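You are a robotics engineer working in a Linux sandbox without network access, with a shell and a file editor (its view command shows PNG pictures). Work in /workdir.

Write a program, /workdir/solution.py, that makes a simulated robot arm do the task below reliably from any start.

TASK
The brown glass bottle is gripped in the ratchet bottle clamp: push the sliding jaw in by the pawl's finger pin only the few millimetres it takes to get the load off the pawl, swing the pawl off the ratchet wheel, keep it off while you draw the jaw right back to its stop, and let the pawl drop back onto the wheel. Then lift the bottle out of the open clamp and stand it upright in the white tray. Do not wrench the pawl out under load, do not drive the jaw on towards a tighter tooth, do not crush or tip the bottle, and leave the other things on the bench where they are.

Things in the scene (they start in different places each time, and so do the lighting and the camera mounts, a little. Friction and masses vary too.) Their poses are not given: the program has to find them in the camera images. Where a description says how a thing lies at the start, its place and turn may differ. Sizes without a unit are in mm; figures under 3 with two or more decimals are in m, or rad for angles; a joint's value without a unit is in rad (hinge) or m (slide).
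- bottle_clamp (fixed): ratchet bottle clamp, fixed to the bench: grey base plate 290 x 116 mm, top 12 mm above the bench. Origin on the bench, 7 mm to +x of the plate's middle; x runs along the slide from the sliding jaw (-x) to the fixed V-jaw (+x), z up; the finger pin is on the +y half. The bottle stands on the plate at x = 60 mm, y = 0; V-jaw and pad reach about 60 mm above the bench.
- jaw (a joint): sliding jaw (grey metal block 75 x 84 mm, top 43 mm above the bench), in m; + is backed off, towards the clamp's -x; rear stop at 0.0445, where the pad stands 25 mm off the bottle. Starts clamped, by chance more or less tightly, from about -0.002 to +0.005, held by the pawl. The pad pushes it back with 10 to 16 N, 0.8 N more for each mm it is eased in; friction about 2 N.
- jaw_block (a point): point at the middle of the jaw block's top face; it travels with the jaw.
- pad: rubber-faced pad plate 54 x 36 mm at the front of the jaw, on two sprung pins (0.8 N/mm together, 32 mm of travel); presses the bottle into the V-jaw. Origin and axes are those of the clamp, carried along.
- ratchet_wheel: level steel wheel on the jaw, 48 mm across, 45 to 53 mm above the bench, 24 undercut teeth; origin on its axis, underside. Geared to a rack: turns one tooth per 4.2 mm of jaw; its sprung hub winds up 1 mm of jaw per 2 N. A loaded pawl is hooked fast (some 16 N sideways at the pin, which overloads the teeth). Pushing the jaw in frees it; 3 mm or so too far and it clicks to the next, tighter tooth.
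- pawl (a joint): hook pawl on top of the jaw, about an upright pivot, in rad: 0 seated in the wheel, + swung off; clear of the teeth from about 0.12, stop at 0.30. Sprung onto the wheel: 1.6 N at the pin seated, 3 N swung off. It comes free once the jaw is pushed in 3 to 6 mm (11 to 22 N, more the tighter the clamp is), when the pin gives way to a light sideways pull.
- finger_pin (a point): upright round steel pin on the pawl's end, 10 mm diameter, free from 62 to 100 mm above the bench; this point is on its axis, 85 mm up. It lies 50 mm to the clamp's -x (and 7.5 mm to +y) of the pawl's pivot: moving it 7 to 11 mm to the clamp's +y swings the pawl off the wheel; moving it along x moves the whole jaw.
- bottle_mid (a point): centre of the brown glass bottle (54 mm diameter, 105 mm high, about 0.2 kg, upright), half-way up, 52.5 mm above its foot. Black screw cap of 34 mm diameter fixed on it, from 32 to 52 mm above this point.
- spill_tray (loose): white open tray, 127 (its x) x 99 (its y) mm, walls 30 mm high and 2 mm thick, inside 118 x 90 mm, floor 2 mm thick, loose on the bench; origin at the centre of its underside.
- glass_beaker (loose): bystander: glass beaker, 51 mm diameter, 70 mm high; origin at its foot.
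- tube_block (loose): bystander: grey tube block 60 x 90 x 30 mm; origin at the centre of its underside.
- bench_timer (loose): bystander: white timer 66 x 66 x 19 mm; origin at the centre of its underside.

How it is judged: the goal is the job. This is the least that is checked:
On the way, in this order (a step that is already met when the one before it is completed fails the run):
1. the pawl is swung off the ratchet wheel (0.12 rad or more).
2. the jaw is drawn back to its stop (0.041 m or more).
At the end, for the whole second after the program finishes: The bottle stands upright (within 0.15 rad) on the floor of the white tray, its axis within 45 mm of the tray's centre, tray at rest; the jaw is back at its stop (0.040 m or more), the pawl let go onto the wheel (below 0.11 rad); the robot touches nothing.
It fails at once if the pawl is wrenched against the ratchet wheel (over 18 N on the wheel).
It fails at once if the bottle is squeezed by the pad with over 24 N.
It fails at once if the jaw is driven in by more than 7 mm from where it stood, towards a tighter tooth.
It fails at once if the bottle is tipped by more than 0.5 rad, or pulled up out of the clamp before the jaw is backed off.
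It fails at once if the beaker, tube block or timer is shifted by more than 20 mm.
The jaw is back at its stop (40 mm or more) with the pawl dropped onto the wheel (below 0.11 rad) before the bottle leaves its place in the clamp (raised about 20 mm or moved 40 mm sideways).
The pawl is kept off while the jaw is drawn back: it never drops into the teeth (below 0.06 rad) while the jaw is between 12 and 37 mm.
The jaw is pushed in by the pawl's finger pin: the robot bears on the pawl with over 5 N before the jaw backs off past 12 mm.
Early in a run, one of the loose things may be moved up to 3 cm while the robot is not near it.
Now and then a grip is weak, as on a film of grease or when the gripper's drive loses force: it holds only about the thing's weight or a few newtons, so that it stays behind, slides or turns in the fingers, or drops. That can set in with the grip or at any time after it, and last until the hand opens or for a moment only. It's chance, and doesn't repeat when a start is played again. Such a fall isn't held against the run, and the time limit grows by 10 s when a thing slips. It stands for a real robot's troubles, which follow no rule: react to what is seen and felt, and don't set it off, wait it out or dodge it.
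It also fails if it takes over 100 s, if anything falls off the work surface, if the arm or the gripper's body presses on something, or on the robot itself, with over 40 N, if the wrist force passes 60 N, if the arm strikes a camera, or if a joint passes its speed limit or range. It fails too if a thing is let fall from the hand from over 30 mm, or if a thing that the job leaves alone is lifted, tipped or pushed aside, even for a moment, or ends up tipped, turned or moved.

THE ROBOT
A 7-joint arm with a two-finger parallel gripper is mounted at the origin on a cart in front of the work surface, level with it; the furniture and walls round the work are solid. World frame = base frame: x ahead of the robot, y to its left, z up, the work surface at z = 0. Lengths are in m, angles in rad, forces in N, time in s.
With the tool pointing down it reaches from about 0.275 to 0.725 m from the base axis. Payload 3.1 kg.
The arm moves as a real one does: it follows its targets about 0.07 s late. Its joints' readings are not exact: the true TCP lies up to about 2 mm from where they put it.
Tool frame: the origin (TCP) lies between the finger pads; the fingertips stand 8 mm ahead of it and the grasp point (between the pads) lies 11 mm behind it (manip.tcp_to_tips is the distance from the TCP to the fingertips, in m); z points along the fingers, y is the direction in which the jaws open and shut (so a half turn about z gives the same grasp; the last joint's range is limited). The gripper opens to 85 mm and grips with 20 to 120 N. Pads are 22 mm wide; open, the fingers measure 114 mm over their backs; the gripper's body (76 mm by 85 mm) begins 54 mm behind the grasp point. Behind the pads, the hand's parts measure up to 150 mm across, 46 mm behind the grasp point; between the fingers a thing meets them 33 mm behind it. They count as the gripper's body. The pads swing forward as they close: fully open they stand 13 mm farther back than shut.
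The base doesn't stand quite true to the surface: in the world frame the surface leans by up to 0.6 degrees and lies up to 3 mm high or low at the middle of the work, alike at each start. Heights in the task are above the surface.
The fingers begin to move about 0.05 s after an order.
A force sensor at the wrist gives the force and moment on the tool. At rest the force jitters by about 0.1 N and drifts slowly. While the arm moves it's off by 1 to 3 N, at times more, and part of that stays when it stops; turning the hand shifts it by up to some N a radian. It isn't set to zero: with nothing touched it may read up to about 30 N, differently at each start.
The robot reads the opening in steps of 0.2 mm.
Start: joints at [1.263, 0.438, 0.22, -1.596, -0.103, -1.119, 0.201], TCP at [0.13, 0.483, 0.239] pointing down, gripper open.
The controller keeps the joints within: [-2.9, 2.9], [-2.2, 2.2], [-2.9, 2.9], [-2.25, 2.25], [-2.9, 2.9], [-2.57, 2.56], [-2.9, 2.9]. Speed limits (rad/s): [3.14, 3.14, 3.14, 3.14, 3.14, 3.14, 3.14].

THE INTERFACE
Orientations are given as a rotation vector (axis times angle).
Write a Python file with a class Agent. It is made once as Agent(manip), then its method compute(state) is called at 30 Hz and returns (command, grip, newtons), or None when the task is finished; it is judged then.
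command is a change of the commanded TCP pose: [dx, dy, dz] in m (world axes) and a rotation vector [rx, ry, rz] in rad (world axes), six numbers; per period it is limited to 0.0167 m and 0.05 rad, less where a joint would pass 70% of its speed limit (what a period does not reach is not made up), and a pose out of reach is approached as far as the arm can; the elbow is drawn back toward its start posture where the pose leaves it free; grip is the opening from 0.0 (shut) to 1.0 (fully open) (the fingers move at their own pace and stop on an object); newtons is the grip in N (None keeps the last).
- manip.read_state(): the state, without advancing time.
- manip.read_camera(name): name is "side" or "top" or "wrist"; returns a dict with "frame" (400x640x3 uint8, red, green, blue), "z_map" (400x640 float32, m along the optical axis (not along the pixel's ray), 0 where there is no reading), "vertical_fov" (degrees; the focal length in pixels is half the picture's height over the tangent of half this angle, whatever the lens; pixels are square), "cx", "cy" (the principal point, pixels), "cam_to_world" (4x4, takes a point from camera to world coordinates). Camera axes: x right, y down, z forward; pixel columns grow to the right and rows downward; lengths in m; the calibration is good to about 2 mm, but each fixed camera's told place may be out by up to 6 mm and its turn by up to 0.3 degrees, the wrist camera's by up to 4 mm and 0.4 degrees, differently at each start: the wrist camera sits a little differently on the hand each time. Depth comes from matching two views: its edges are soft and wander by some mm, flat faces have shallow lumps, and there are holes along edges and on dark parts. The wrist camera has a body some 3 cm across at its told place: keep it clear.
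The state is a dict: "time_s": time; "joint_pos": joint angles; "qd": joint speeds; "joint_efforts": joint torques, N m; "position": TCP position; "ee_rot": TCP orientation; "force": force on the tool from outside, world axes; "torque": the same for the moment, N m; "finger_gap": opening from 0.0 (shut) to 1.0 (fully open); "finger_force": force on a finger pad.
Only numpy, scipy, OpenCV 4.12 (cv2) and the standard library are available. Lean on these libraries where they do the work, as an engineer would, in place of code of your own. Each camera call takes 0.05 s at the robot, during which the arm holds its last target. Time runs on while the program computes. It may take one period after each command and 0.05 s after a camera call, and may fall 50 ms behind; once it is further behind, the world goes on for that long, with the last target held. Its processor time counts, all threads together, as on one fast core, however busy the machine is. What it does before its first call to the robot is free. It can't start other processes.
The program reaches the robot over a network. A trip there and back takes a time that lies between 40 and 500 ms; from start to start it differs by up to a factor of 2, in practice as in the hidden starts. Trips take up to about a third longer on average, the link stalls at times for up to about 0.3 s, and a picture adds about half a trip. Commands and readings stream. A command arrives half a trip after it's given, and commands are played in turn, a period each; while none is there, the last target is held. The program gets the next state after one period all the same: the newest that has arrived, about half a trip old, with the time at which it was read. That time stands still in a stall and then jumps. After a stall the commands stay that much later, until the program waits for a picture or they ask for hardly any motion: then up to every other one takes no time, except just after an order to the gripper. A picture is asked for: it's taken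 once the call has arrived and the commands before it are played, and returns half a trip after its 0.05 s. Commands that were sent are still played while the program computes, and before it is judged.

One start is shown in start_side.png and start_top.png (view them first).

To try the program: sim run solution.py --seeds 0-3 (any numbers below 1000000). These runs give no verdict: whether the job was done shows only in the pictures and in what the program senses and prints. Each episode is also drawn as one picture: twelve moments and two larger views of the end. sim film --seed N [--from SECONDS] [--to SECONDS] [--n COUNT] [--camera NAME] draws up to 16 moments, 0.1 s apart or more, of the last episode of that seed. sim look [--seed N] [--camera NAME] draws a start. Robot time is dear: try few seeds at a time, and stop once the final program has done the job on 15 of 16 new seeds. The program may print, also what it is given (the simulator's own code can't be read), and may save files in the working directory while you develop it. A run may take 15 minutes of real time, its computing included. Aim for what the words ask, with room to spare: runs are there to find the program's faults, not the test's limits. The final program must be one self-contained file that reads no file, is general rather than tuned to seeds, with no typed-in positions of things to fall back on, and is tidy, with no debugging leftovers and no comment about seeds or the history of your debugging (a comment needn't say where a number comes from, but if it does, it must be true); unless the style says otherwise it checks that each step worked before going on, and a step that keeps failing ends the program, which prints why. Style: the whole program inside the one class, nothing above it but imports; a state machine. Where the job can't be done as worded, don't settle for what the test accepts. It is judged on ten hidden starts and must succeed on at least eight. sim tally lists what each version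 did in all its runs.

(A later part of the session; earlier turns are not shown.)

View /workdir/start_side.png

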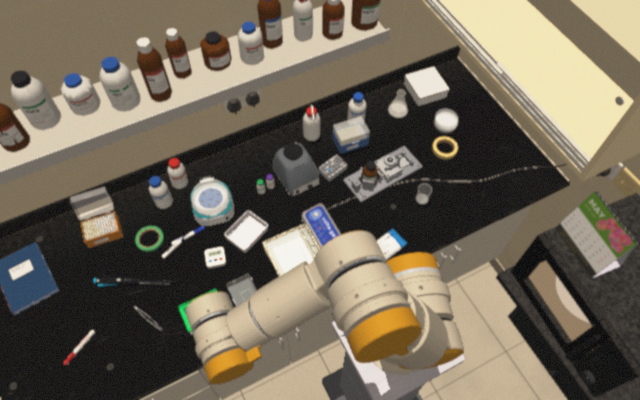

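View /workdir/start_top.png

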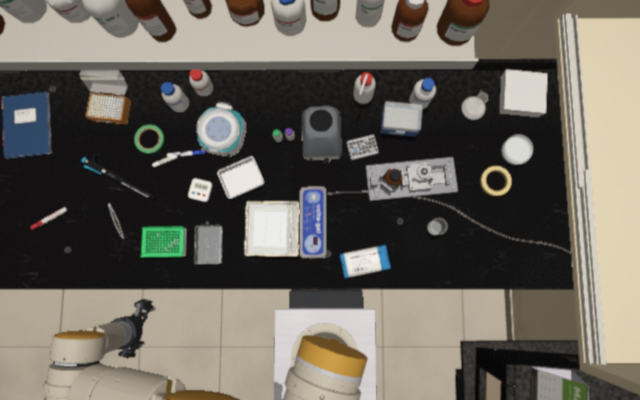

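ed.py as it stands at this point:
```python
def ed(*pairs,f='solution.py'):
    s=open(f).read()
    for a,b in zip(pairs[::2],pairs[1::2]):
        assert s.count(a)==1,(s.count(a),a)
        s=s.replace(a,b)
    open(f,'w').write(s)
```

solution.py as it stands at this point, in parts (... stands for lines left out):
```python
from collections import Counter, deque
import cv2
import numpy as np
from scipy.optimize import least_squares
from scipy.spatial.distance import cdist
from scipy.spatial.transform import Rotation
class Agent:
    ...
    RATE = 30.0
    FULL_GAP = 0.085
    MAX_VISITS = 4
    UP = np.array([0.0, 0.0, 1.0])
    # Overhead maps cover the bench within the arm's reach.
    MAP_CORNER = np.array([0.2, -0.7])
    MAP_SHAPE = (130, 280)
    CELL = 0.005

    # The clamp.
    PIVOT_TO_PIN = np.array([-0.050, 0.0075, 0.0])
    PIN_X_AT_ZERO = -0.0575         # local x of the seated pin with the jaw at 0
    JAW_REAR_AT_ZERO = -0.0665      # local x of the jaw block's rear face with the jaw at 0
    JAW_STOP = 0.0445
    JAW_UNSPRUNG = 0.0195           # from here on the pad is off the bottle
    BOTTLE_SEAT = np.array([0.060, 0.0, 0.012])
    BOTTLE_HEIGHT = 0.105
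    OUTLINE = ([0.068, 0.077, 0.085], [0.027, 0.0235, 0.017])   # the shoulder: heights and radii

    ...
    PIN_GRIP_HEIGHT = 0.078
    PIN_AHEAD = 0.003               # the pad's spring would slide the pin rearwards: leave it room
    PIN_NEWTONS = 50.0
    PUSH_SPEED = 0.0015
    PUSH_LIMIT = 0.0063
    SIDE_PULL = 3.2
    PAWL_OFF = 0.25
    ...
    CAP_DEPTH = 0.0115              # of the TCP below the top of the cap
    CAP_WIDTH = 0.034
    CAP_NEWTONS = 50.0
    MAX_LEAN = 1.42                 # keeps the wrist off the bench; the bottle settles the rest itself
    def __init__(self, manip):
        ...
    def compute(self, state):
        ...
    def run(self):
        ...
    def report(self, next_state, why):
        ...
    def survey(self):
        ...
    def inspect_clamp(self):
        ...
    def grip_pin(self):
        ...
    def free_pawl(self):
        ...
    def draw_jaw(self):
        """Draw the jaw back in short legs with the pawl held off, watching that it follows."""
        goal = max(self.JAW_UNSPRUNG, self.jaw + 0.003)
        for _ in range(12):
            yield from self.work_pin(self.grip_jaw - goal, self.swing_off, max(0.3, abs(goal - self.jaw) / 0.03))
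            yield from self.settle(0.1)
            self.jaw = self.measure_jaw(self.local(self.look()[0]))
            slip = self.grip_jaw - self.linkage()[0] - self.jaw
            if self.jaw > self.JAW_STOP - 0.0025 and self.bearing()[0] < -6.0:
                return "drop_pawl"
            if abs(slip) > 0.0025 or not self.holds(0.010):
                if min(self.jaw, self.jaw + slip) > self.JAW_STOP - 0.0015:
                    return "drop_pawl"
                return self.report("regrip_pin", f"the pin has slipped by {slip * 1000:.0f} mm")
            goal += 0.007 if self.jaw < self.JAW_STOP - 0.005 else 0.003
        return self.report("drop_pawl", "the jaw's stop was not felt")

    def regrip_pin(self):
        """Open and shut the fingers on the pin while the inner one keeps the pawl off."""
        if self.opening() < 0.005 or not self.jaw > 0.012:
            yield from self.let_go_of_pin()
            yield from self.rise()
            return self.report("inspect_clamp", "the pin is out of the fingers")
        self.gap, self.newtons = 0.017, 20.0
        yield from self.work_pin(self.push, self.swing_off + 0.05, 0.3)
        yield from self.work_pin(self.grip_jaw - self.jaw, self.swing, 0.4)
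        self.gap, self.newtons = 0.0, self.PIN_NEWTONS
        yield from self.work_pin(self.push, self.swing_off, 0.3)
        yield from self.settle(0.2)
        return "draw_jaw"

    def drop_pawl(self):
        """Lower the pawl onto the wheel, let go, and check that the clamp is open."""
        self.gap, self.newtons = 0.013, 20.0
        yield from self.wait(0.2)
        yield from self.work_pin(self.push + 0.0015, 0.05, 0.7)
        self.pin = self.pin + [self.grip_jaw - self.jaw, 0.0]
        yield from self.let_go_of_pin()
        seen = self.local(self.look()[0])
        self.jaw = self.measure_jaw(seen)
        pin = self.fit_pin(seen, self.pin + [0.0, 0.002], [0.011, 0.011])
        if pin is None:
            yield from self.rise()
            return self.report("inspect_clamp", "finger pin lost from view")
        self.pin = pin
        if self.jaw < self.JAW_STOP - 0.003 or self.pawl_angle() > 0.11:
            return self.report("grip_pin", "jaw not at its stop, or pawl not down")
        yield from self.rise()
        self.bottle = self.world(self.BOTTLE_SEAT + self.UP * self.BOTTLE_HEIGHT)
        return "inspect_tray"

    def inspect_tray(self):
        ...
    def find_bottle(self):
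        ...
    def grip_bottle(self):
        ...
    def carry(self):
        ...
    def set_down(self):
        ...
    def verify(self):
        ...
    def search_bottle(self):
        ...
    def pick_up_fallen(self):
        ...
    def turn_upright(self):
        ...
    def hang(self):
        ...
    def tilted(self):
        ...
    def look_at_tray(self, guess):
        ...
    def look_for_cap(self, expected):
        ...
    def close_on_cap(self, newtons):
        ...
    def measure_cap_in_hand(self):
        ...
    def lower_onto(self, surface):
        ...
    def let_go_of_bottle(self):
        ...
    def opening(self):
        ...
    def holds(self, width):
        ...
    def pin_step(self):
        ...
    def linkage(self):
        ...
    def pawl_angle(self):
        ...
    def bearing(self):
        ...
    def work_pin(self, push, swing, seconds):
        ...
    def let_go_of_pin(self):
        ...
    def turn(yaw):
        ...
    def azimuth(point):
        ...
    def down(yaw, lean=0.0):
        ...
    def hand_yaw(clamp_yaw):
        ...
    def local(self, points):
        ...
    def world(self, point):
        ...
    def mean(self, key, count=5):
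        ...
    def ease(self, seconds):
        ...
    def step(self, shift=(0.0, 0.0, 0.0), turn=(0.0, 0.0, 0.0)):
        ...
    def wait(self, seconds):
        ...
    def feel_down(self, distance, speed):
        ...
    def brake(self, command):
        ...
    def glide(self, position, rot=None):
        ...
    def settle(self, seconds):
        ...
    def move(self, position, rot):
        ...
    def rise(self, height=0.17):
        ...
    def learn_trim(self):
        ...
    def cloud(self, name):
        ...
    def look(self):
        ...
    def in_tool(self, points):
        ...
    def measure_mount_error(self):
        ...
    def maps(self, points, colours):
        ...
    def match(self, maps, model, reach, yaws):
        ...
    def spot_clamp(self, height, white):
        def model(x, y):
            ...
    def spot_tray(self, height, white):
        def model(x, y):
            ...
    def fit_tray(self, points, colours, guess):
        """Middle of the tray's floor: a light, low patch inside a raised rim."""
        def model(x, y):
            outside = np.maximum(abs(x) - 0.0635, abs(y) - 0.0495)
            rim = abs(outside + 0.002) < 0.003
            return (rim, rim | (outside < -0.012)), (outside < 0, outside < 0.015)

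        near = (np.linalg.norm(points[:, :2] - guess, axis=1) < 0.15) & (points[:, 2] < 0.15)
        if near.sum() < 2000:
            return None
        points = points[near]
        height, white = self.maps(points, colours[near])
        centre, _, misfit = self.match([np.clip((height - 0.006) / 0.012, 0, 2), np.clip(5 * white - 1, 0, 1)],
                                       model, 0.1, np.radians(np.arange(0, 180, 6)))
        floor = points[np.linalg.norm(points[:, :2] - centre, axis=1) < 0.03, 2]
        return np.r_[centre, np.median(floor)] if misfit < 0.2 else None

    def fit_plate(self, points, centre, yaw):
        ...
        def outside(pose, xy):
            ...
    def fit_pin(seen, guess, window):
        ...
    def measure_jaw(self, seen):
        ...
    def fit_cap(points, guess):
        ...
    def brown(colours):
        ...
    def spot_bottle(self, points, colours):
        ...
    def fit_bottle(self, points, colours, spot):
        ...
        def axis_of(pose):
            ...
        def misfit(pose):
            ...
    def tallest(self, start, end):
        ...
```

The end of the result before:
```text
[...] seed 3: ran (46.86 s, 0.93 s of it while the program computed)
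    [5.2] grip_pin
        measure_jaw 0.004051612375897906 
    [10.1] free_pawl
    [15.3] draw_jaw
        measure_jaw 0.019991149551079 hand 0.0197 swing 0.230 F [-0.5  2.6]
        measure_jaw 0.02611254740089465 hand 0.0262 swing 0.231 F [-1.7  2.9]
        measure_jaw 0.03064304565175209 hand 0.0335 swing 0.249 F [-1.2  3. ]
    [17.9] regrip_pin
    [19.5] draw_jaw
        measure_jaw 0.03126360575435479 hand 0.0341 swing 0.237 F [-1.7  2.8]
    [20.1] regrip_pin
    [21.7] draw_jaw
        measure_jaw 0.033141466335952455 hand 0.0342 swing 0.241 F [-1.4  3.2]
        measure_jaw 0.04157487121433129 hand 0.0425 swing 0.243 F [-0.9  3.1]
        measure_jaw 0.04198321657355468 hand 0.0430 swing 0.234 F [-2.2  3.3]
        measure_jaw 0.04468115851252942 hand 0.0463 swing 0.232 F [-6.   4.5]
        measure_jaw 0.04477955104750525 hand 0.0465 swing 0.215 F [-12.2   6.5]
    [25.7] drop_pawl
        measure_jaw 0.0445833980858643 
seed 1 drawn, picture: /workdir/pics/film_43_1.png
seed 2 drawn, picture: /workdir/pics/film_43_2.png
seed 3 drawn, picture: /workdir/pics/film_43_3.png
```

```bash
cd /workdir; python3 - <<'E'
from ed import ed
ed('if misfit < 0.2 else','if misfit < 0.4 else',
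'JAW_REAR_AT_ZERO = -0.0665','JAW_REAR_AT_ZERO = -0.0660','PIN_X_AT_ZERO = -0.0575','PIN_X_AT_ZERO = -0.0565',
'''            if self.jaw > self.JAW_STOP - 0.0025 and self.bearing()[0] < -6.0:
                return "drop_pawl"
''','''            pull = -self.bearing()[0]
            if self.jaw > self.JAW_STOP - 0.003 and pull > 6.0:
                return "drop_pawl"
            if pull > 18.0:
                return self.report("drop_pawl", "the jaw is stuck short of its stop")
''',
'if self.jaw < self.JAW_STOP - 0.003 or self.pawl_angle() > 0.11:','if not (self.jaw > self.JAW_STOP - 0.003 and self.pawl_angle() < 0.11):',
'''        yield from self.work_pin(self.grip_jaw - self.jaw, self.swing, 0.4)
''','''        recentre = self.grip_jaw - self.jaw - self.push
        yield from self.work_pin(self.push + recentre + np.copysign(0.001, recentre), self.swing, 0.4)
''')
E
cat solution.py
```

```text
from collections import Counter, deque

import cv2
import numpy as np
from scipy.optimize import least_squares
from scipy.spatial.distance import cdist
from scipy.spatial.transform import Rotation


class Agent:
    """Opens the ratchet bottle clamp and stands its bottle in the white tray.

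    A state machine: each state is a generator that yields one arm command per period and
    returns the name of the next state. Units are m, rad, N and s. "Local" points are in the
    clamp's frame, whose origin is on the bench.
    """

    RATE = 30.0
    FULL_GAP = 0.085
    MAX_VISITS = 4
    UP = np.array([0.0, 0.0, 1.0])

    # Overhead maps cover the bench within the arm's reach.
    MAP_CORNER = np.array([0.2, -0.7])
    MAP_SHAPE = (130, 280)
    CELL = 0.005

    # The clamp.
    PIVOT_TO_PIN = np.array([-0.050, 0.0075, 0.0])
    PIN_X_AT_ZERO = -0.0565         # local x of the seated pin with the jaw at 0
    JAW_REAR_AT_ZERO = -0.0660      # local x of the jaw block's rear face with the jaw at 0
    JAW_STOP = 0.0445
    JAW_UNSPRUNG = 0.0195           # from here on the pad is off the bottle
    BOTTLE_SEAT = np.array([0.060, 0.0, 0.012])
    BOTTLE_HEIGHT = 0.105
    OUTLINE = ([0.068, 0.077, 0.085], [0.027, 0.0235, 0.017])   # the shoulder: heights and radii

    # Working the pawl.
    PIN_GRIP_HEIGHT = 0.078
    PIN_AHEAD = 0.003               # the pad's spring would slide the pin rearwards: leave it room
    PIN_NEWTONS = 50.0
    PUSH_SPEED = 0.0015
    PUSH_LIMIT = 0.0063
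    SIDE_PULL = 3.2
    PAWL_OFF = 0.25

    # Carrying the bottle.
    CAP_DEPTH = 0.0115              # of the TCP below the top of the cap
    CAP_WIDTH = 0.034
    CAP_NEWTONS = 50.0
    MAX_LEAN = 1.42                 # keeps the wrist off the bench; the bottle settles the rest itself

    def __init__(self, manip):
        self.manip = manip
        self.history = deque(maxlen=30)
        self.gap, self.newtons = self.FULL_GAP, 20.0
        self.mount_error = np.zeros(3)
        self.seated_y = None
        self.trim, self.trim_rot = np.zeros(3), Rotation.identity()
        self.machine = self.run()

    def compute(self, state):
        self.state = state
        self.history.append(state)
        command = next(self.machine, None)
        return None if command is None else (command, self.gap / self.FULL_GAP, self.newtons)

    def run(self):
        self.target = np.array(self.state["position"])
        self.target_rot = Rotation.from_rotvec(self.state["ee_rot"])
        visits, name = Counter(), "survey"
        while name not in ("done", "failed"):
            visits[name] += 1
            if visits[name] > self.MAX_VISITS:
                name = self.report("failed", f"step '{name}' keeps failing")
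            else:
                name = yield from getattr(self, name)()
        print(f"{self.state['time_s']:.1f} s: {name}")

    def report(self, next_state, why):
        print(f"{self.state['time_s']:.1f} s: {why} -> {next_state}")
        return next_state

    # ------------------------------------------------------------------ states

    def survey(self):
        """Calibrate the wrist camera, find the clamp from overhead, and swing in over the bench."""
        yield self.step()
        self.mount_error = self.measure_mount_error()
        maps = self.maps(*self.cloud("top"))
        self.relief = maps[0]
        self.clamp_guess, self.tray_guess = self.spot_clamp(*maps), self.spot_tray(*maps)
        if self.clamp_guess is None or self.tray_guess is None:
            return self.report("survey", "clamp or tray not seen from overhead")
        azimuth = (self.azimuth(self.target) + 2 * self.azimuth(self.clamp_guess[0])) / 3
        yield from self.glide(self.turn(azimuth) @ [0.5, 0.0, 0.24], self.down(azimuth - 0.6))
        return "inspect_clamp"

    def inspect_clamp(self):
        """Fit the clamp's frame to its base plate."""
        centre, yaw = self.clamp_guess
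        view = np.r_[centre, 0.22] + self.turn(yaw) @ [-0.005, 0.01, 0.0]
        yield from self.move(view, self.down(self.hand_yaw(yaw)))
        self.learn_trim()
        points, _ = self.look()
        fit = self.fit_plate(points, centre, yaw)
        if fit is None:
            return self.report("inspect_clamp", "base plate not recognised")
        self.origin, self.yaw = fit
        self.axes = self.turn(self.yaw)
        self.hand = self.down(self.hand_yaw(self.yaw))
        self.pin = self.fit_pin(self.local(points), np.array([-0.07, 0.022]), [0.05, 0.02])
        if self.pin is None:
            return self.report("inspect_clamp", "finger pin not seen")
        return "grip_pin"

    def grip_pin(self):
        """Line the fingers up on the pin by sight, then close them softly."""
        self.gap, self.newtons = 0.035, 20.0
        for height in (0.125, self.PIN_GRIP_HEIGHT):
            yield from self.move(self.world([self.pin[0] - self.PIN_AHEAD, self.pin[1], height]), self.hand)
            seen = self.local(self.look()[0])
            pin = self.fit_pin(seen, self.pin, [0.011, 0.011])
            if pin is None:
                yield from self.rise()
                return self.report("inspect_clamp", "finger pin lost from view")
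            self.pin = pin
        self.jaw = self.measure_jaw(seen)
        if self.seated_y is None:
            self.seated_y = self.pin[1]
        if not abs(self.PIN_X_AT_ZERO - self.jaw - self.pin[0]) < 0.004:
            yield from self.rise()
            return self.report("inspect_clamp", "jaw and pin are not seen where they belong")
        self.gap = 0.014
        off_centre = self.pin[1] - self.local(self.mean("position"))[1]
        yield from self.glide(self.target + self.axes[:, 1] * off_centre)
        yield from self.settle(0.5)
        self.force_zero, self.twist_zero = self.mean("force"), self.mean("torque")[2]
        for self.gap in np.linspace(0.014, 0.008, 20):
            yield self.step()
        self.gap, self.newtons = 0.0, self.PIN_NEWTONS
        yield from self.settle(0.4)
        if not self.holds(0.010):
            yield from self.let_go_of_pin()
            return self.report("grip_pin", "no firm grip on the pin")
        self.grip_target, self.grip_position = self.target, self.mean("position")
        self.grip_jaw, self.push, self.swing = self.jaw, 0.0, 0.0
        self.swing_off = self.PAWL_OFF - self.pawl_angle()
        return "free_pawl"

    def free_pawl(self):
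        """Ease the jaw in under a light sideways pull until the pin gives way; swing it off."""
        dt = 1 / self.RATE
        deadline = self.state["time_s"] + 15.0
        loaded = self.grip_jaw < 0.01
        while True:
            pushed, swung = self.linkage()
            push_force, side_force = self.bearing()
            if swung > 0.14:
                break
            firmer = np.interp(pushed, [0.005, self.PUSH_LIMIT], [1.0, 2.0]) if loaded else 2.0
            spare = self.SIDE_PULL * firmer - side_force
            self.swing += min(0.012 * (spare + max(spare, 0.0) ** 2), 0.03 + 2 * max(swung, 0.0)) * dt
            hooked = swung < 0.04 or side_force > 1.5
            if pushed > self.PUSH_LIMIT or push_force > 24.0:
                self.push -= self.PUSH_SPEED * dt
            elif hooked:
                self.push += self.PUSH_SPEED * dt * (2 if pushed < 0.0012 else 1)
            slipping = (loaded and pushed > 0.003 and push_force < 4.0) or not self.holds(0.010)
            if slipping or self.state["time_s"] > deadline:
                yield from self.let_go_of_pin()
                return self.report("grip_pin", "the pin slips" if slipping else "the pawl does not come free")
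            yield self.pin_step()
        yield from self.work_pin(self.push - 0.001, self.swing_off, 0.35)
        return "draw_jaw"

    def draw_jaw(self):
        """Draw the jaw back in short legs with the pawl held off, watching that it follows."""
        goal = max(self.JAW_UNSPRUNG, self.jaw + 0.003)
        for _ in range(12):
            yield from self.work_pin(self.grip_jaw - goal, self.swing_off, max(0.3, abs(goal - self.jaw) / 0.03))
            yield from self.settle(0.1)
            self.jaw = self.measure_jaw(self.local(self.look()[0]))
            slip = self.grip_jaw - self.linkage()[0] - self.jaw
            pull = -self.bearing()[0]
            if self.jaw > self.JAW_STOP - 0.003 and pull > 6.0:
                return "drop_pawl"
            if pull > 18.0:
                return self.report("drop_pawl", "the jaw is stuck short of its stop")
            if abs(slip) > 0.0025 or not self.holds(0.010):
                if min(self.jaw, self.jaw + slip) > self.JAW_STOP - 0.0015:
                    return "drop_pawl"
                return self.report("regrip_pin", f"the pin has slipped by {slip * 1000:.0f} mm")
            goal += 0.007 if self.jaw < self.JAW_STOP - 0.005 else 0.003
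        return self.report("drop_pawl", "the jaw's stop was not felt")

    def regrip_pin(self):
        """Open and shut the fingers on the pin while the inner one keeps the pawl off."""
        if self.opening() < 0.005 or not self.jaw > 0.012:
            yield from self.let_go_of_pin()
            yield from self.rise()
            return self.report("inspect_clamp", "the pin is out of the fingers")
        self.gap, self.newtons = 0.017, 20.0
        yield from self.work_pin(self.push, self.swing_off + 0.05, 0.3)
        recentre = self.grip_jaw - self.jaw - self.push
        yield from self.work_pin(self.push + recentre + np.copysign(0.001, recentre), self.swing, 0.4)
        self.gap, self.newtons = 0.0, self.PIN_NEWTONS
        yield from self.work_pin(self.push, self.swing_off, 0.3)
        yield from self.settle(0.2)
        return "draw_jaw"

    def drop_pawl(self):
        """Lower the pawl onto the wheel, let go, and check that the clamp is open."""
        self.gap, self.newtons = 0.013, 20.0
        yield from self.wait(0.2)
        yield from self.work_pin(self.push + 0.0015, 0.05, 0.7)
        self.pin = self.pin + [self.grip_jaw - self.jaw, 0.0]
        yield from self.let_go_of_pin()
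        seen = self.local(self.look()[0])
        self.jaw = self.measure_jaw(seen)
        pin = self.fit_pin(seen, self.pin + [0.0, 0.002], [0.011, 0.011])
        if pin is None:
            yield from self.rise()
            return self.report("inspect_clamp", "finger pin lost from view")
        self.pin = pin
        if not (self.jaw > self.JAW_STOP - 0.003 and self.pawl_angle() < 0.11):
            return self.report("grip_pin", "jaw not at its stop, or pawl not down")
        yield from self.rise()
        self.bottle = self.world(self.BOTTLE_SEAT + self.UP * self.BOTTLE_HEIGHT)
        return "inspect_tray"

    def inspect_tray(self):
        """Find the tray afresh, as it is loose: from overhead, then with the wrist camera."""
        guess = self.spot_tray(*self.maps(*self.cloud("top")))
        if guess is not None:
            self.tray_guess = guess
        self.tray = yield from self.look_at_tray(self.tray_guess)
        if self.tray is None:
            return self.report("inspect_tray", "tray not seen from the wrist")
        return "find_bottle"

    def find_bottle(self):
        """Find the top of the cap from just above where it is expected."""
        self.gap, self.newtons = 0.06, 20.0
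        cap = yield from self.look_for_cap(self.bottle)
        if cap is None:
            return self.report("search_bottle", "no upright bottle where it was expected")
        self.bottle = cap
        return "grip_bottle"

    def grip_bottle(self):
        """Grip the cap and raise it a little to see that the bottle comes along."""
        self.cap_above_tcp = self.CAP_DEPTH
        yield from self.glide(self.bottle + self.UP * 0.02 + self.trim)
        yield from self.move(self.bottle - self.UP * self.CAP_DEPTH, self.hand)
        if (yield from self.close_on_cap(self.CAP_NEWTONS)):
            yield from self.glide(self.target + self.UP * 0.012)
            yield from self.settle(0.1)
            self.measure_cap_in_hand()
            if self.cap_above_tcp > self.CAP_DEPTH - 0.005 and self.holds(self.CAP_WIDTH):
                return "carry"
            yield from self.lower_onto(self.bottle[2] - self.BOTTLE_HEIGHT)
        yield from self.let_go_of_bottle()
        return self.report("find_bottle", "the grip on the cap is weak")

    def carry(self):
        """Lift the bottle clear of everything on the way and take it over the tray."""
        height = self.tallest(self.bottle, self.tray) + 0.025 + self.hang()
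        swept = Rotation.from_euler("z", self.azimuth(self.tray) - self.azimuth(self.bottle))
        self.hand = swept * self.hand
        legs = [(np.r_[self.target[:2], height], None),
                (np.r_[self.tray[:2] + self.trim[:2], height], self.trim_rot * self.hand),
                (self.tray + self.trim + self.UP * (self.hang() + 0.016), None)]
        for position, rot in legs:
            for command in self.glide(position, rot):
                yield command
                if self.opening() < self.CAP_WIDTH - 0.006:
                    yield from self.brake(command)
                    return self.report("search_bottle", "the bottle has slipped out of the hand")
        yield from self.settle(0.1)
        return "set_down"

    def set_down(self):
        """Stand the bottle on the tray's floor and let go."""
        self.measure_cap_in_hand()
        yield self.step()
        if self.opening() > self.CAP_WIDTH - 0.006:
            yield from self.lower_onto(self.tray[2])
        yield from self.let_go_of_bottle()
        return "verify"

    def verify(self):
        """See from above that the bottle stands on the tray's floor, near its middle."""
        top = self.tray + self.UP * self.BOTTLE_HEIGHT
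        if self.tilted():
            yield from self.rise(0.2)
            self.hand = self.down(self.azimuth(top) - 0.8)
        cap = yield from self.look_for_cap(top)
        if cap is None:
            return self.report("search_bottle", "no upright bottle in the tray")
        self.bottle = cap
        if np.linalg.norm(cap[:2] - top[:2]) > 0.035 or abs(cap[2] - top[2]) > 0.005:
            return self.report("grip_bottle", "the bottle is not on the tray's floor")
        return "done"

    def search_bottle(self):
        """After a fall: get out of the overhead camera's way, find the bottle and how it lies."""
        self.gap, self.newtons = self.FULL_GAP, 20.0
        yield from self.rise(0.22)
        aside = np.clip(self.azimuth(self.target) + 1.0, 0.9, 1.2)
        yield from self.move(self.turn(aside) @ [0.48, 0.0, 0.24], self.down(aside - 0.4))
        self.learn_trim()
        spot = self.spot_bottle(*self.cloud("top"))
        if spot is None:
            return self.report("failed", "the bottle is nowhere within reach")
        self.hand = self.down(self.azimuth(spot) - 0.4)
        yield from self.move(np.r_[spot[:2], 0.21] - self.hand.apply([0.06, 0.0, 0.0]), self.hand)
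< truncated lines 318-448 >
..._of_pin(self):
        self.newtons = 20.0
        for self.gap in np.linspace(0.013, 0.035, 12):
            yield self.step()
        yield from self.settle(0.2)

    # ------------------------------------------------------------------ motion

    @staticmethod
    def turn(yaw):
        return Rotation.from_euler("z", yaw).as_matrix()

    @staticmethod
    def azimuth(point):
        return np.arctan2(point[1], point[0])

    @staticmethod
    def down(yaw, lean=0.0):
        """The hand pointing down with its x towards `yaw`, the wrist leaning that way by `lean`."""
        return Rotation.from_euler("xyz", [np.pi, lean, yaw])

    @staticmethod
    def hand_yaw(clamp_yaw):
        """The fingers close across the slide, with the camera over the clamp's rear."""
        return clamp_yaw - np.pi

    def local(self, points):
        return (points - self.origin) @ self.axes

    def world(self, point):
        return self.origin + self.axes @ point

    def mean(self, key, count=5):
        return np.mean([state[key] for state in list(self.history)[-count:]], axis=0)

    def ease(self, seconds):
        count = int(np.ceil(seconds * self.RATE))
        return (1 - np.cos(np.pi * np.arange(1, count + 1) / count)) / 2

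    def step(self, shift=(0.0, 0.0, 0.0), turn=(0.0, 0.0, 0.0)):
        self.target = self.target + shift
        self.target_rot = Rotation.from_rotvec(turn) * self.target_rot
        return np.r_[shift, turn]

    def wait(self, seconds):
        for _ in range(round(seconds * self.RATE)):
            yield self.step()

    def feel_down(self, distance, speed):
        """Go down slowly, stopping early at a touch."""
        zero = self.mean("force")[2]
        for _ in range(round(distance / speed * self.RATE)):
            if self.mean("force", 2)[2] - zero > 4.0:
                break
            yield self.step(-self.UP * speed / self.RATE)

    def brake(self, command):
        for share in np.linspace(1.0, 0.0, 8):
            yield self.step(command[:3] * share, command[3:] * share)

    def glide(self, position, rot=None):
        """Move the commanded pose along a straight line, starting and stopping smoothly."""
        shift = position - self.target
        turn = np.zeros(3) if rot is None else (rot * self.target_rot.inv()).as_rotvec()
        length, angle = np.linalg.norm(shift), np.linalg.norm(turn)
        seconds = max(length / 0.27, angle / 0.8, 2.4 * np.sqrt(length), np.sqrt(angle), 0.1)
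        for share in np.diff(self.ease(seconds), prepend=0.0):
            yield self.step(shift * share, turn * share)

    def settle(self, seconds):
        """Hold still until the readings show `seconds` have passed since the last order arrived."""
        yield self.step()
        self.manip.read_camera("wrist")
        until = self.manip.read_state()["time_s"] + seconds
        yield self.step()
        while self.state["time_s"] < until:
            yield self.step()

    def move(self, position, rot):
        yield from self.glide(position + self.trim, self.trim_rot * rot)
        yield from self.settle(0.2)

    def rise(self, height=0.17):
        yield from self.glide(np.r_[self.target[:2], max(self.target[2], height)])

    def learn_trim(self):
        """The commanded pose starts a little off the measured one: note by how much."""
        self.trim = self.target - self.mean("position", 2)
        self.trim_rot = self.target_rot * Rotation.from_rotvec(self.state["ee_rot"]).inv()

    # ------------------------------------------------------------------ vision

    def cloud(self, name):
        """World points and colours of all pixels that have a depth."""
        picture = self.manip.read_camera(name)
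        depth, pose = picture["z_map"], picture["cam_to_world"]
        focal = depth.shape[0] / 2 / np.tan(np.radians(picture["vertical_fov"]) / 2)
        v, u = np.nonzero(depth > 0)
        rays = np.c_[(u - picture["cx"]) / focal, (v - picture["cy"]) / focal, np.ones(len(u))]
        return rays * depth[v, u, None] @ pose[:3, :3].T + pose[:3, 3], picture["frame"][v, u]

    def look(self):
        """The wrist camera's cloud, corrected for its mount."""
        points, colours = self.cloud("wrist")
        return points - Rotation.from_rotvec(self.state["ee_rot"]).apply(self.mount_error), colours

    def in_tool(self, points):
        return (points - self.state["position"]) @ Rotation.from_rotvec(self.state["ee_rot"]).as_matrix()

    def measure_mount_error(self):
        """How far the wrist camera sees the fully open pads from where they are, in tool axes."""
        points = self.in_tool(self.cloud("wrist")[0])
        errors = []
        for side in (1, -1):
            x, y, z = points[(abs(points - [0.0, 0.045 * side, -0.034]) < [0.02, 0.012, 0.019]).all(axis=1)].T
            low = z > -0.032
            face = np.median(y[low & (abs(x) < 0.005)])
            behind = side * (y - face)
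            edge = np.median(x[low & (abs(behind - 0.004) < 0.002)])
            top = np.median(z[~low & (abs(behind - 0.0026) < 0.0014) & (abs(edge - x - 0.008) < 0.006)])
            errors.append([edge - 0.011, face, top + 0.043])
        return np.clip(np.nan_to_num(np.mean(errors, axis=0)), -0.005, 0.005)

    def maps(self, points, colours):
        """Plan views of the bench: height, and whiteness from 0 to about 1."""
        cells = np.floor((points[:, :2] - self.MAP_CORNER) / self.CELL).astype(int)
        keep = ((cells >= 0) & (cells < self.MAP_SHAPE)).all(axis=1) & (abs(points[:, 2] - 0.07) < 0.11)
        index = np.ravel_multi_index(cells[keep].T, self.MAP_SHAPE)
        size = np.prod(self.MAP_SHAPE)
        count = np.maximum(np.bincount(index, minlength=size), 1)
        white = colours[keep].min(axis=1)
        return [(np.bincount(index, values, size) / count).reshape(self.MAP_SHAPE).astype(np.float32)
                for values in (points[keep, 2], white / np.percentile(white, 98))]

    def match(self, maps, model, reach, yaws):
        """Best centre, yaw and mean squared misfit of a model that gives a template and mask per map."""
        margin = round(reach / self.CELL)
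        x, y = (np.mgrid[-margin:margin + 1, -margin:margin + 1]) * self.CELL
        maps = [np.pad(image, margin) for image in maps]
        costs = np.zeros((len(yaws), *self.MAP_SHAPE), np.float32)
        for cost, c, s in zip(costs, np.cos(yaws), np.sin(yaws)):
            for image, (template, mask) in zip(maps, model(c * x + s * y, c * y - s * x)):
                cost += cv2.matchTemplate(image, template.astype(np.float32), cv2.TM_SQDIFF,
                                          mask=mask.astype(np.float32)) / mask.sum()
        k, *cell = np.unravel_index(costs.argmin(), costs.shape)
        return self.MAP_CORNER + (np.array(cell) + 0.5) * self.CELL, yaws[k], costs.min()

    def spot_clamp(self, height, white):
        def model(x, y):
            plate = (abs(x + 0.007) < 0.145) & (abs(y) < 0.058)
            near = (abs(x + 0.007) < 0.16) & (abs(y) < 0.073)
            radius = np.hypot(x - self.BOTTLE_SEAT[0], y)
            jaw = (abs(x + 0.03) < 0.0375) & (abs(y) < 0.042)
            relief = np.select([radius < 0.017, radius < 0.027, jaw, plate], [0.11, 0.08, 0.045, 0.015])
            return (relief / 0.04, near), (plate, near & (radius > 0.035))

        centre, yaw, misfit = self.match([height / 0.04, np.clip(2.5 * white - 0.3, 0, 1)], model, 0.17,
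                                         np.radians(np.arange(0, 360, 8)))
        return (centre, yaw) if misfit < 0.48 else None

    def spot_tray(self, height, white):
        def model(x, y):
            inside = (abs(x) < 0.0635) & (abs(y) < 0.0495)
            return (0 * x, inside), (inside, (abs(x) < 0.08) & (abs(y) < 0.066))

        centre, _, misfit = self.match([np.clip((height - 0.02) / 0.03, 0, 1), np.clip(4 * white - 2.2, 0, 1)],
                                       model, 0.1, np.radians(np.arange(0, 180, 12)))
        return centre if misfit < 0.16 else None

    def fit_tray(self, points, colours, guess):
        """Middle of the tray's floor: a light, low patch inside a raised rim."""
        def model(x, y):
            outside = np.maximum(abs(x) - 0.0635, abs(y) - 0.0495)
            rim = abs(outside + 0.002) < 0.003
            return (rim, rim | (outside < -0.012)), (outside < 0, outside < 0.015)

        near = (np.linalg.norm(points[:, :2] - guess, axis=1) < 0.15) & (points[:, 2] < 0.15)
        if near.sum() < 2000:
            return None
        points = points[near]
        height, white = self.maps(points, colours[near])
        centre, _, misfit = self.match([np.clip((height - 0.006) / 0.012, 0, 2), np.clip(5 * white - 1, 0, 1)],
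                                       model, 0.1, np.radians(np.arange(0, 180, 6)))
        floor = points[np.linalg.norm(points[:, :2] - centre, axis=1) < 0.03, 2]
        return np.r_[centre, np.median(floor)] if misfit < 0.4 else None

    def fit_plate(self, points, centre, yaw):
        """The clamp's origin and yaw, from the step between the bench and the base plate."""
        points = points[(np.linalg.norm(points[:, :2] - centre, axis=1) < 0.22) & (abs(points[:, 2]) < 0.03)]
        low = points[points[:, 2] < 0.015][::20]
        basis = np.c_[low[:, :2], np.ones(len(low))]
        plane = least_squares(lambda p: basis @ p - low[:, 2], [0.0, 0.0, np.percentile(low[:, 2], 35)],
                              loss="cauchy", f_scale=0.001).x
        height = points[:, 2] - points[:, :2] @ plane[:2] - plane[2]

        def outside(pose, xy):
            x, y = ((xy - pose[:2]) @ self.turn(pose[2])[:2, :2]).T
            return np.maximum(abs(x + 0.007) - 0.145, abs(y) - 0.058)

        pose = np.r_[centre, yaw]
        for soft in (0.006, 0.003, 0.001):
            rim = np.flatnonzero((abs(outside(pose, points[:, :2])) < 5 * soft) & (abs(height - 0.006) < 0.01))
            if len(rim) < 500:
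                return None
            rim = rim[::len(rim) // 4000 + 1]
            xy, level = points[rim, :2], np.clip((height[rim] - 0.006) / 0.004, -1, 1)
            fit = least_squares(lambda p: np.tanh(outside(p, xy) / soft) + level, pose,
                                x_scale=[1, 1, 8], loss="soft_l1", f_scale=0.5)
            pose = fit.x
        if np.mean(abs(fit.fun) < 1) < 0.85:
            return None
        return np.r_[pose[:2], plane @ np.r_[pose[:2], 1.0]], pose[2]

    @staticmethod
    def fit_pin(seen, guess, window):
        """Local x, y of the pin's axis: its top gives a start, its shaft refines it."""
        pin = seen[(abs(seen - [*guess, 0.088]) < [*window, 0.016]).all(axis=1)]
        top = pin[pin[:, 2] > 0.096, :2]
        if len(top) < 20:
            return None
        centre = np.median(top, axis=0)
        shaft = pin[(pin[:, 2] < 0.095) & (np.linalg.norm(pin[:, :2] - centre, axis=1) < 0.008), :2]
        if len(shaft) < 80:
            return centre
        return least_squares(lambda p: np.linalg.norm(shaft - p, axis=1) - 0.005, centre + [0.002, 0.0],
                             loss="cauchy", f_scale=0.0005).x

    def measure_jaw(self, seen):
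        """The jaw's position on its slide, from the rear edge of its block."""
        strip = seen[(abs(seen - [-0.0875, 0.004, 0.03]) < [0.0425, 0.012, 0.03]).all(axis=1)]
        if len(strip) < 200:
            return np.nan
        x, _, z = strip[strip[:, 0].argsort()].T
        step = x[np.cumsum(np.where(z > 0.04, -1, 1)).argmax()]
        face = x[(abs(x - step) < 0.004) & (abs(z - 0.0405) < 0.0015)]
        return self.JAW_REAR_AT_ZERO - (np.percentile(face, 30) if len(face) > 5 else step)

    @staticmethod
    def fit_cap(points, guess):
        """Middle of the top face of an upright bottle's cap, near the guess."""
        near = points[(np.linalg.norm(points[:, :2] - guess[:2], axis=1) < 0.06) & (abs(points[:, 2] - guess[2]) < 0.016)]
        if len(near) < 200:
            return None
        top = near[abs(near[:, 2] - np.percentile(near[:, 2], 75)) < 0.002]
        top = top[np.linalg.norm(top[:, :2] - np.median(top[:, :2], axis=0), axis=1) < 0.023]
        if len(top) < 100:
            return None
        centre, radius = cv2.minEnclosingCircle((top[:, :2] * 1000).astype(np.float32))
        return np.r_[np.array(centre) / 1000, np.median(top[:, 2])] if 13 < radius < 22 else None

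    @staticmethod
    def brown(colours):
        return cv2.inRange(cv2.cvtColor(colours[None], cv2.COLOR_RGB2HSV), (4, 70, 20), (13, 255, 170))[0] > 0

    def spot_bottle(self, points, colours):
        """Middle of the densest patch of brown glass within reach."""
        reach = np.linalg.norm(points[:, :2], axis=1)
        glass = points[self.brown(colours) & (reach < 0.78) & (points[:, 0] > self.MAP_CORNER[0])
                       & (abs(points[:, 2] - 0.09) < 0.08)]
        if len(glass) < 10:
            return None
        close = cdist(glass, glass) < 0.04
        return np.median(glass[close[close.sum(axis=1).argmax()]], axis=0)

    def fit_bottle(self, points, colours, spot):
        """Top of the cap and the foot-to-cap axis, from the bottle's outline fitted to its brown glass."""
        glass = points[self.brown(colours) & (np.linalg.norm(points - spot, axis=1) < 0.1)]
        if len(glass) < 150:
            return None
        glass = glass[::len(glass) // 500 + 1]

        def axis_of(pose):
            return Rotation.from_rotvec([pose[3], pose[4], 0.0]).apply(self.UP)

        def misfit(pose):
            offset, axis = glass - pose[:3], axis_of(pose)
            along = offset @ axis + self.BOTTLE_HEIGHT / 2
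            radius = np.linalg.norm(np.cross(offset, axis), axis=1)
            beyond = np.clip(along, 0.0, self.OUTLINE[0][-1]) - along
            return np.r_[radius - np.interp(along, *self.OUTLINE), beyond]

        middle = glass.mean(axis=0) - self.UP * 0.018
        starts = [(0.0, 0.0)] + [(1.5 * np.cos(a), 1.5 * np.sin(a)) for a in np.arange(8) * np.pi / 4]
        fit = min((least_squares(misfit, [*middle, *start], x_scale=[1, 1, 1, 20, 20], loss="soft_l1",
                                 f_scale=0.001, max_nfev=30) for start in starts), key=lambda fit: fit.cost)
        if np.median(abs(fit.fun[:len(glass)])) > 0.0015:
            return None
        return fit.x[:3] + axis_of(fit.x) * self.BOTTLE_HEIGHT / 2, axis_of(fit.x)

    def tallest(self, start, end):
        """Height of the tallest thing along the bottle's way, and at least that of the loose things."""
        lane = np.zeros(self.MAP_SHAPE, np.uint8)
        a, b = (((point[:2] - self.MAP_CORNER) / self.CELL).astype(int)[::-1].tolist() for point in (start, end))
        cv2.line(lane, a, b, 1, round(0.10 / self.CELL))
        seat = ((self.world(self.BOTTLE_SEAT)[:2] - self.MAP_CORNER) / self.CELL).astype(int)[::-1].tolist()
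        cv2.circle(lane, seat, round(0.05 / self.CELL), 0, -1)
        return max(0.065, float(cv2.medianBlur(self.relief, 3)[lane > 0].max(initial=0.0)))
```

```bash
cd /workdir; python3 - <<'E'
from ed import ed
ed('''            slipping = (loaded and pushed > 0.003 and push_force < 4.0) or not self.holds(0.010)
''','''            # A loaded jaw resists with over 2 N per mm; much less means the pads slide on the pin.
            sliding = loaded and swung < 0.04 and pushed > 0.003 and push_force < 1500.0 * pushed
            slipping = sliding or not self.holds(0.010)
''',
'''and at least that of the loose things."""''','''and no less than the V-jaw's."""''',
'''        """Hold still until the readings show `seconds` have passed since the last order arrived."""
''','''        """Hold still for `seconds` beyond the last order: a picture is only taken once all are played."""
''')
E
sim run solution.py --seeds 100-107 | tee f1.txt
```

```text
seed 100: ran (45.45 s, 0.81 s of it while the program computed)
  peaks (forces smoothed over 0.04 s; joint_speed as a share of its limit): {'wrist_N': 16.49, 'joint_speed': 0.24}
  printed:
    43.9 s: done
seed 101: ran (42.89 s, 0.78 s of it while the program computed)
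  peaks (forces smoothed over 0.04 s; joint_speed as a share of its limit): {'wrist_N': 15.6, 'joint_speed': 0.24}
  printed:
    41.3 s: done
seed 102: ran (46.55 s, 0.83 s of it while the program computed)
  peaks (forces smoothed over 0.04 s; joint_speed as a share of its limit): {'wrist_N': 14.99, 'joint_speed': 0.26}
  printed:
    45.0 s: done
seed 103: ran (41.85 s, 0.78 s of it while the program computed)
  peaks (forces smoothed over 0.04 s; joint_speed as a share of its limit): {'wrist_N': 16.39, 'joint_speed': 0.29}
  printed:
    40.4 s: done
seed 104: ran (42.01 s, 0.8 s of it while the program computed)
  peaks (forces smoothed over 0.04 s; joint_speed as a share of its limit): {'wrist_N': 14.78, 'joint_speed': 0.27}
  printed:
    40.5 s: done
seed 105: ran (41.78 s, 0.82 s of it while the program computed)
  peaks (forces smoothed over 0.04 s; joint_speed as a share of its limit): {'wrist_N': 15.31, 'joint_speed': 0.23}
  printed:
    40.3 s: done
seed 106: ran (46.98 s, 0.74 s of it while the program computed)
  peaks (forces smoothed over 0.04 s; joint_speed as a share of its limit): {'wrist_N': 15.53, 'joint_speed': 0.25}
  printed:
    45.4 s: done
seed 107: ran (41.06 s, 0.79 s of it while the program computed)
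  peaks (forces smoothed over 0.04 s; joint_speed as a share of its limit): {'wrist_N': 15.18, 'joint_speed': 0.25}
  printed:
    39.6 s: done
seed 100 drawn, picture: /workdir/pics/film_51_100.png
seed 101 drawn, picture: /workdir/pics/film_51_101.png
seed 102 drawn, picture: /workdir/pics/film_51_102.png
seed 103 drawn, picture: /workdir/pics/film_51_103.png
seed 104 drawn, picture: /workdir/pics/film_51_104.png
seed 105 drawn, picture: /workdir/pics/film_51_105.png
seed 106 drawn, picture: /workdir/pics/film_51_106.png
seed 107 drawn, picture: /workdir/pics/film_51_107.png
8 run
```

```bash
cd /workdir; sim run solution.py --seeds 108-115 | tee f2.txt | grep -v drawn; python3 - <<'E'
import cv2,numpy as np,glob
ims=[]
for s in range(100,116):
    im=cv2.imread(sorted(glob.glob(f'pics/film_*_{s}.png'))[-1])
    t=im[760:1010,700:1150].copy();cv2.putText(t,str(s),(5,20),0,.7,(0,255,255),2)
    w=cv2.resize(im[675:1125,130:470],(189,250));ims.append(np.hstack([w,t]))
for k in (0,1): cv2.imwrite(f'm{k}.png',np.vstack([np.hstack(ims[i:i+2]) for i in range(8*k,8*k+8,2)]))
E
```

View /workdir/m0.png

View /workdir/m1.png

```text
seed 108: ran (47.39 s, 0.79 s of it while the program computed)
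  peaks (forces smoothed over 0.04 s; joint_speed as a share of its limit): {'wrist_N': 15.66, 'joint_speed': 0.26}
  printed:
    45.8 s: done
seed 109: ran (43.27 s, 0.82 s of it while the program computed)
  peaks (forces smoothed over 0.04 s; joint_speed as a share of its limit): {'wrist_N': 15.37, 'joint_speed': 0.24}
  printed:
    41.5 s: done
seed 110: ran (41.96 s, 0.81 s of it while the program computed)
  peaks (forces smoothed over 0.04 s; joint_speed as a share of its limit): {'wrist_N': 17.1, 'joint_speed': 0.24}
  printed:
    40.5 s: done
seed 111: ran (44.95 s, 0.82 s of it while the program computed)
  peaks (forces smoothed over 0.04 s; joint_speed as a share of its limit): {'wrist_N': 16.63, 'joint_speed': 0.25}
  printed:
    43.4 s: done
seed 112: ran (46.21 s, 0.79 s of it while the program computed)
  peaks (forces smoothed over 0.04 s; joint_speed as a share of its limit): {'wrist_N': 16.92, 'joint_speed': 0.25}
  printed:
    44.6 s: done
seed 113: ran (44.61 s, 0.77 s of it while the program computed)
  peaks (forces smoothed over 0.04 s; joint_speed as a share of its limit): {'wrist_N': 18.81, 'joint_speed': 0.25}
  printed:
    43.1 s: done
seed 114: ran (43.93 s, 0.77 s of it while the program computed)
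  peaks (forces smoothed over 0.04 s; joint_speed as a share of its limit): {'wrist_N': 14.97, 'joint_speed': 0.26}
  printed:
    42.3 s: done
seed 115: ran (43.78 s, 0.88 s of it while the program computed)
  peaks (forces smoothed over 0.04 s; joint_speed as a share of its limit): {'wrist_N': 16.11, 'joint_speed': 0.24}
  printed:
    42.2 s: done
8 run
```

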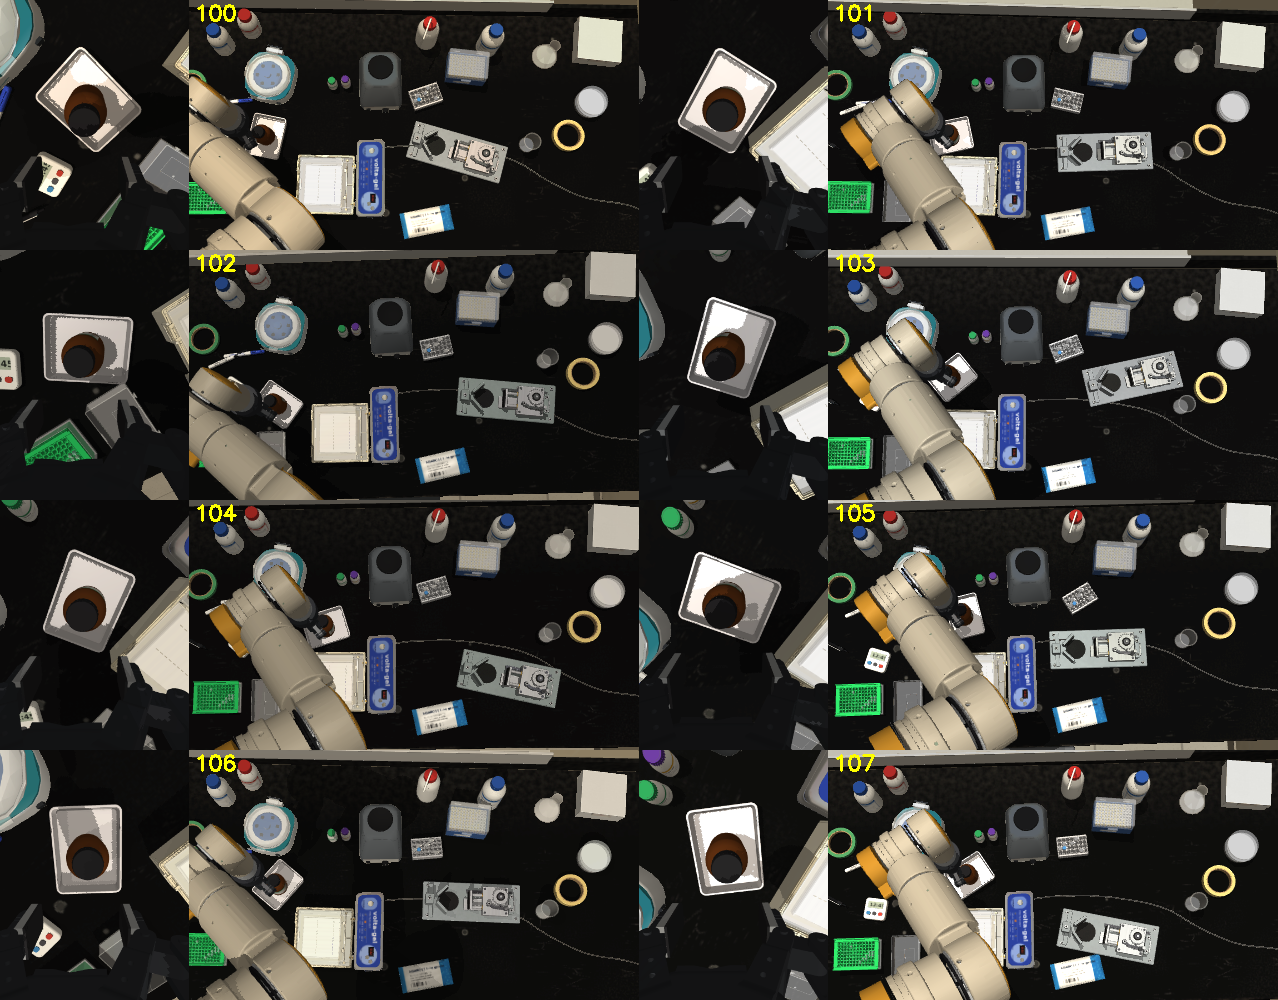

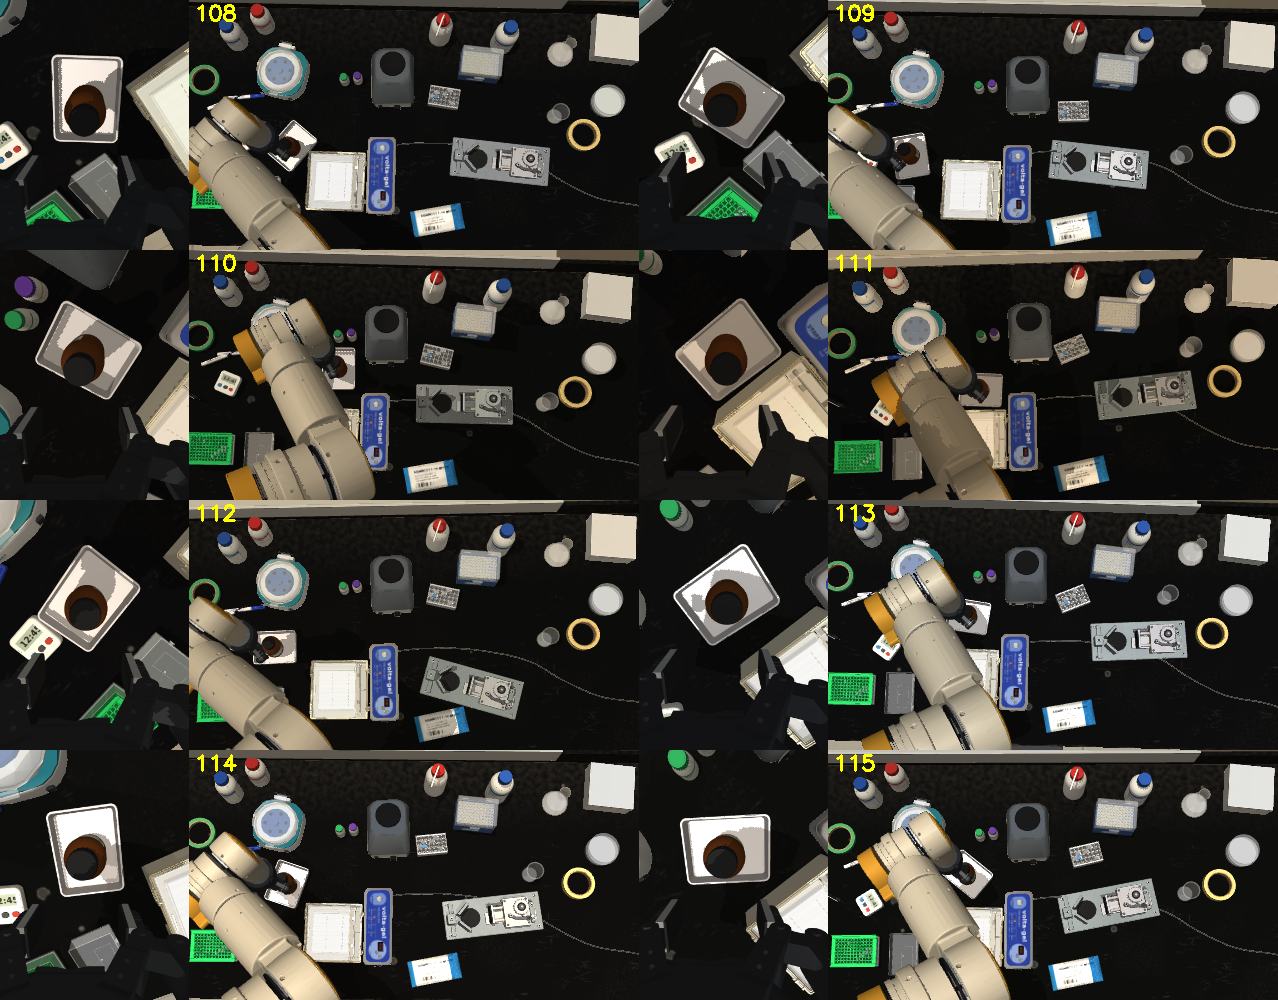

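```bash
cd /workdir; sim tally | tail -30; grep -nE "seed|pickle|open\(" solution.py; wc -l solution.py
```

```text
versions 1-1: 2 runs
version 2, ex1.py: 1 runs, on seeds 0; peak wrist force 2 N, highest fall 0 mm, largest shift of a thing to be left alone 0 mm
version 3, ex0.py: 14 runs, on seeds 2-15; peak wrist force 0 N, highest fall 0 mm, largest shift of a thing to be left alone 0 mm
version 4, ex2.py: 1 runs, on seeds 0; peak wrist force 12 N, highest fall 0 mm, largest shift of a thing to be left alone 0 mm
version 5, dev.py: 1 runs, on seeds 0; peak wrist force 49 N, highest fall 0 mm, largest shift of a thing to be left alone 0 mm
version 6, dev.py: 1 runs, on seeds 0; peak wrist force 32 N, highest fall 0 mm, largest shift of a thing to be left alone 0 mm
version 7, dev.py: 4 runs, on seeds 1-4; peak wrist force 17 N, highest fall 0 mm, largest shift of a thing to be left alone 0 mm
version 8, dev2.py: 1 runs, on seeds 4; peak wrist force 15 N, highest fall 0 mm, largest shift of a thing to be left alone 0 mm
version 9, dev.py: 8 runs, on seeds 5-12; peak wrist force 18 N, highest fall 0 mm, largest shift of a thing to be left alone 0 mm
version 10, dev2.py: 4 runs, on seeds 10,13-15; peak wrist force 67 N, highest fall 69 mm, largest shift of a thing to be left alone 0 mm
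version 11, dev2.py: 3 runs, on seeds 10,13,15; peak wrist force 17 N, highest fall 69 mm, largest shift of a thing to be left alone 0 mm
version 12, dev2.py: 3 runs, on seeds 1-3; peak wrist force 26 N, highest fall 0 mm, largest shift of a thing to be left alone 0 mm
version 13, solution.py as it stands: 16 runs, on seeds 100-115; peak wrist force 19 N, highest fall 0 mm, largest shift of a thing to be left alone 0 mm
746 solution.py
```

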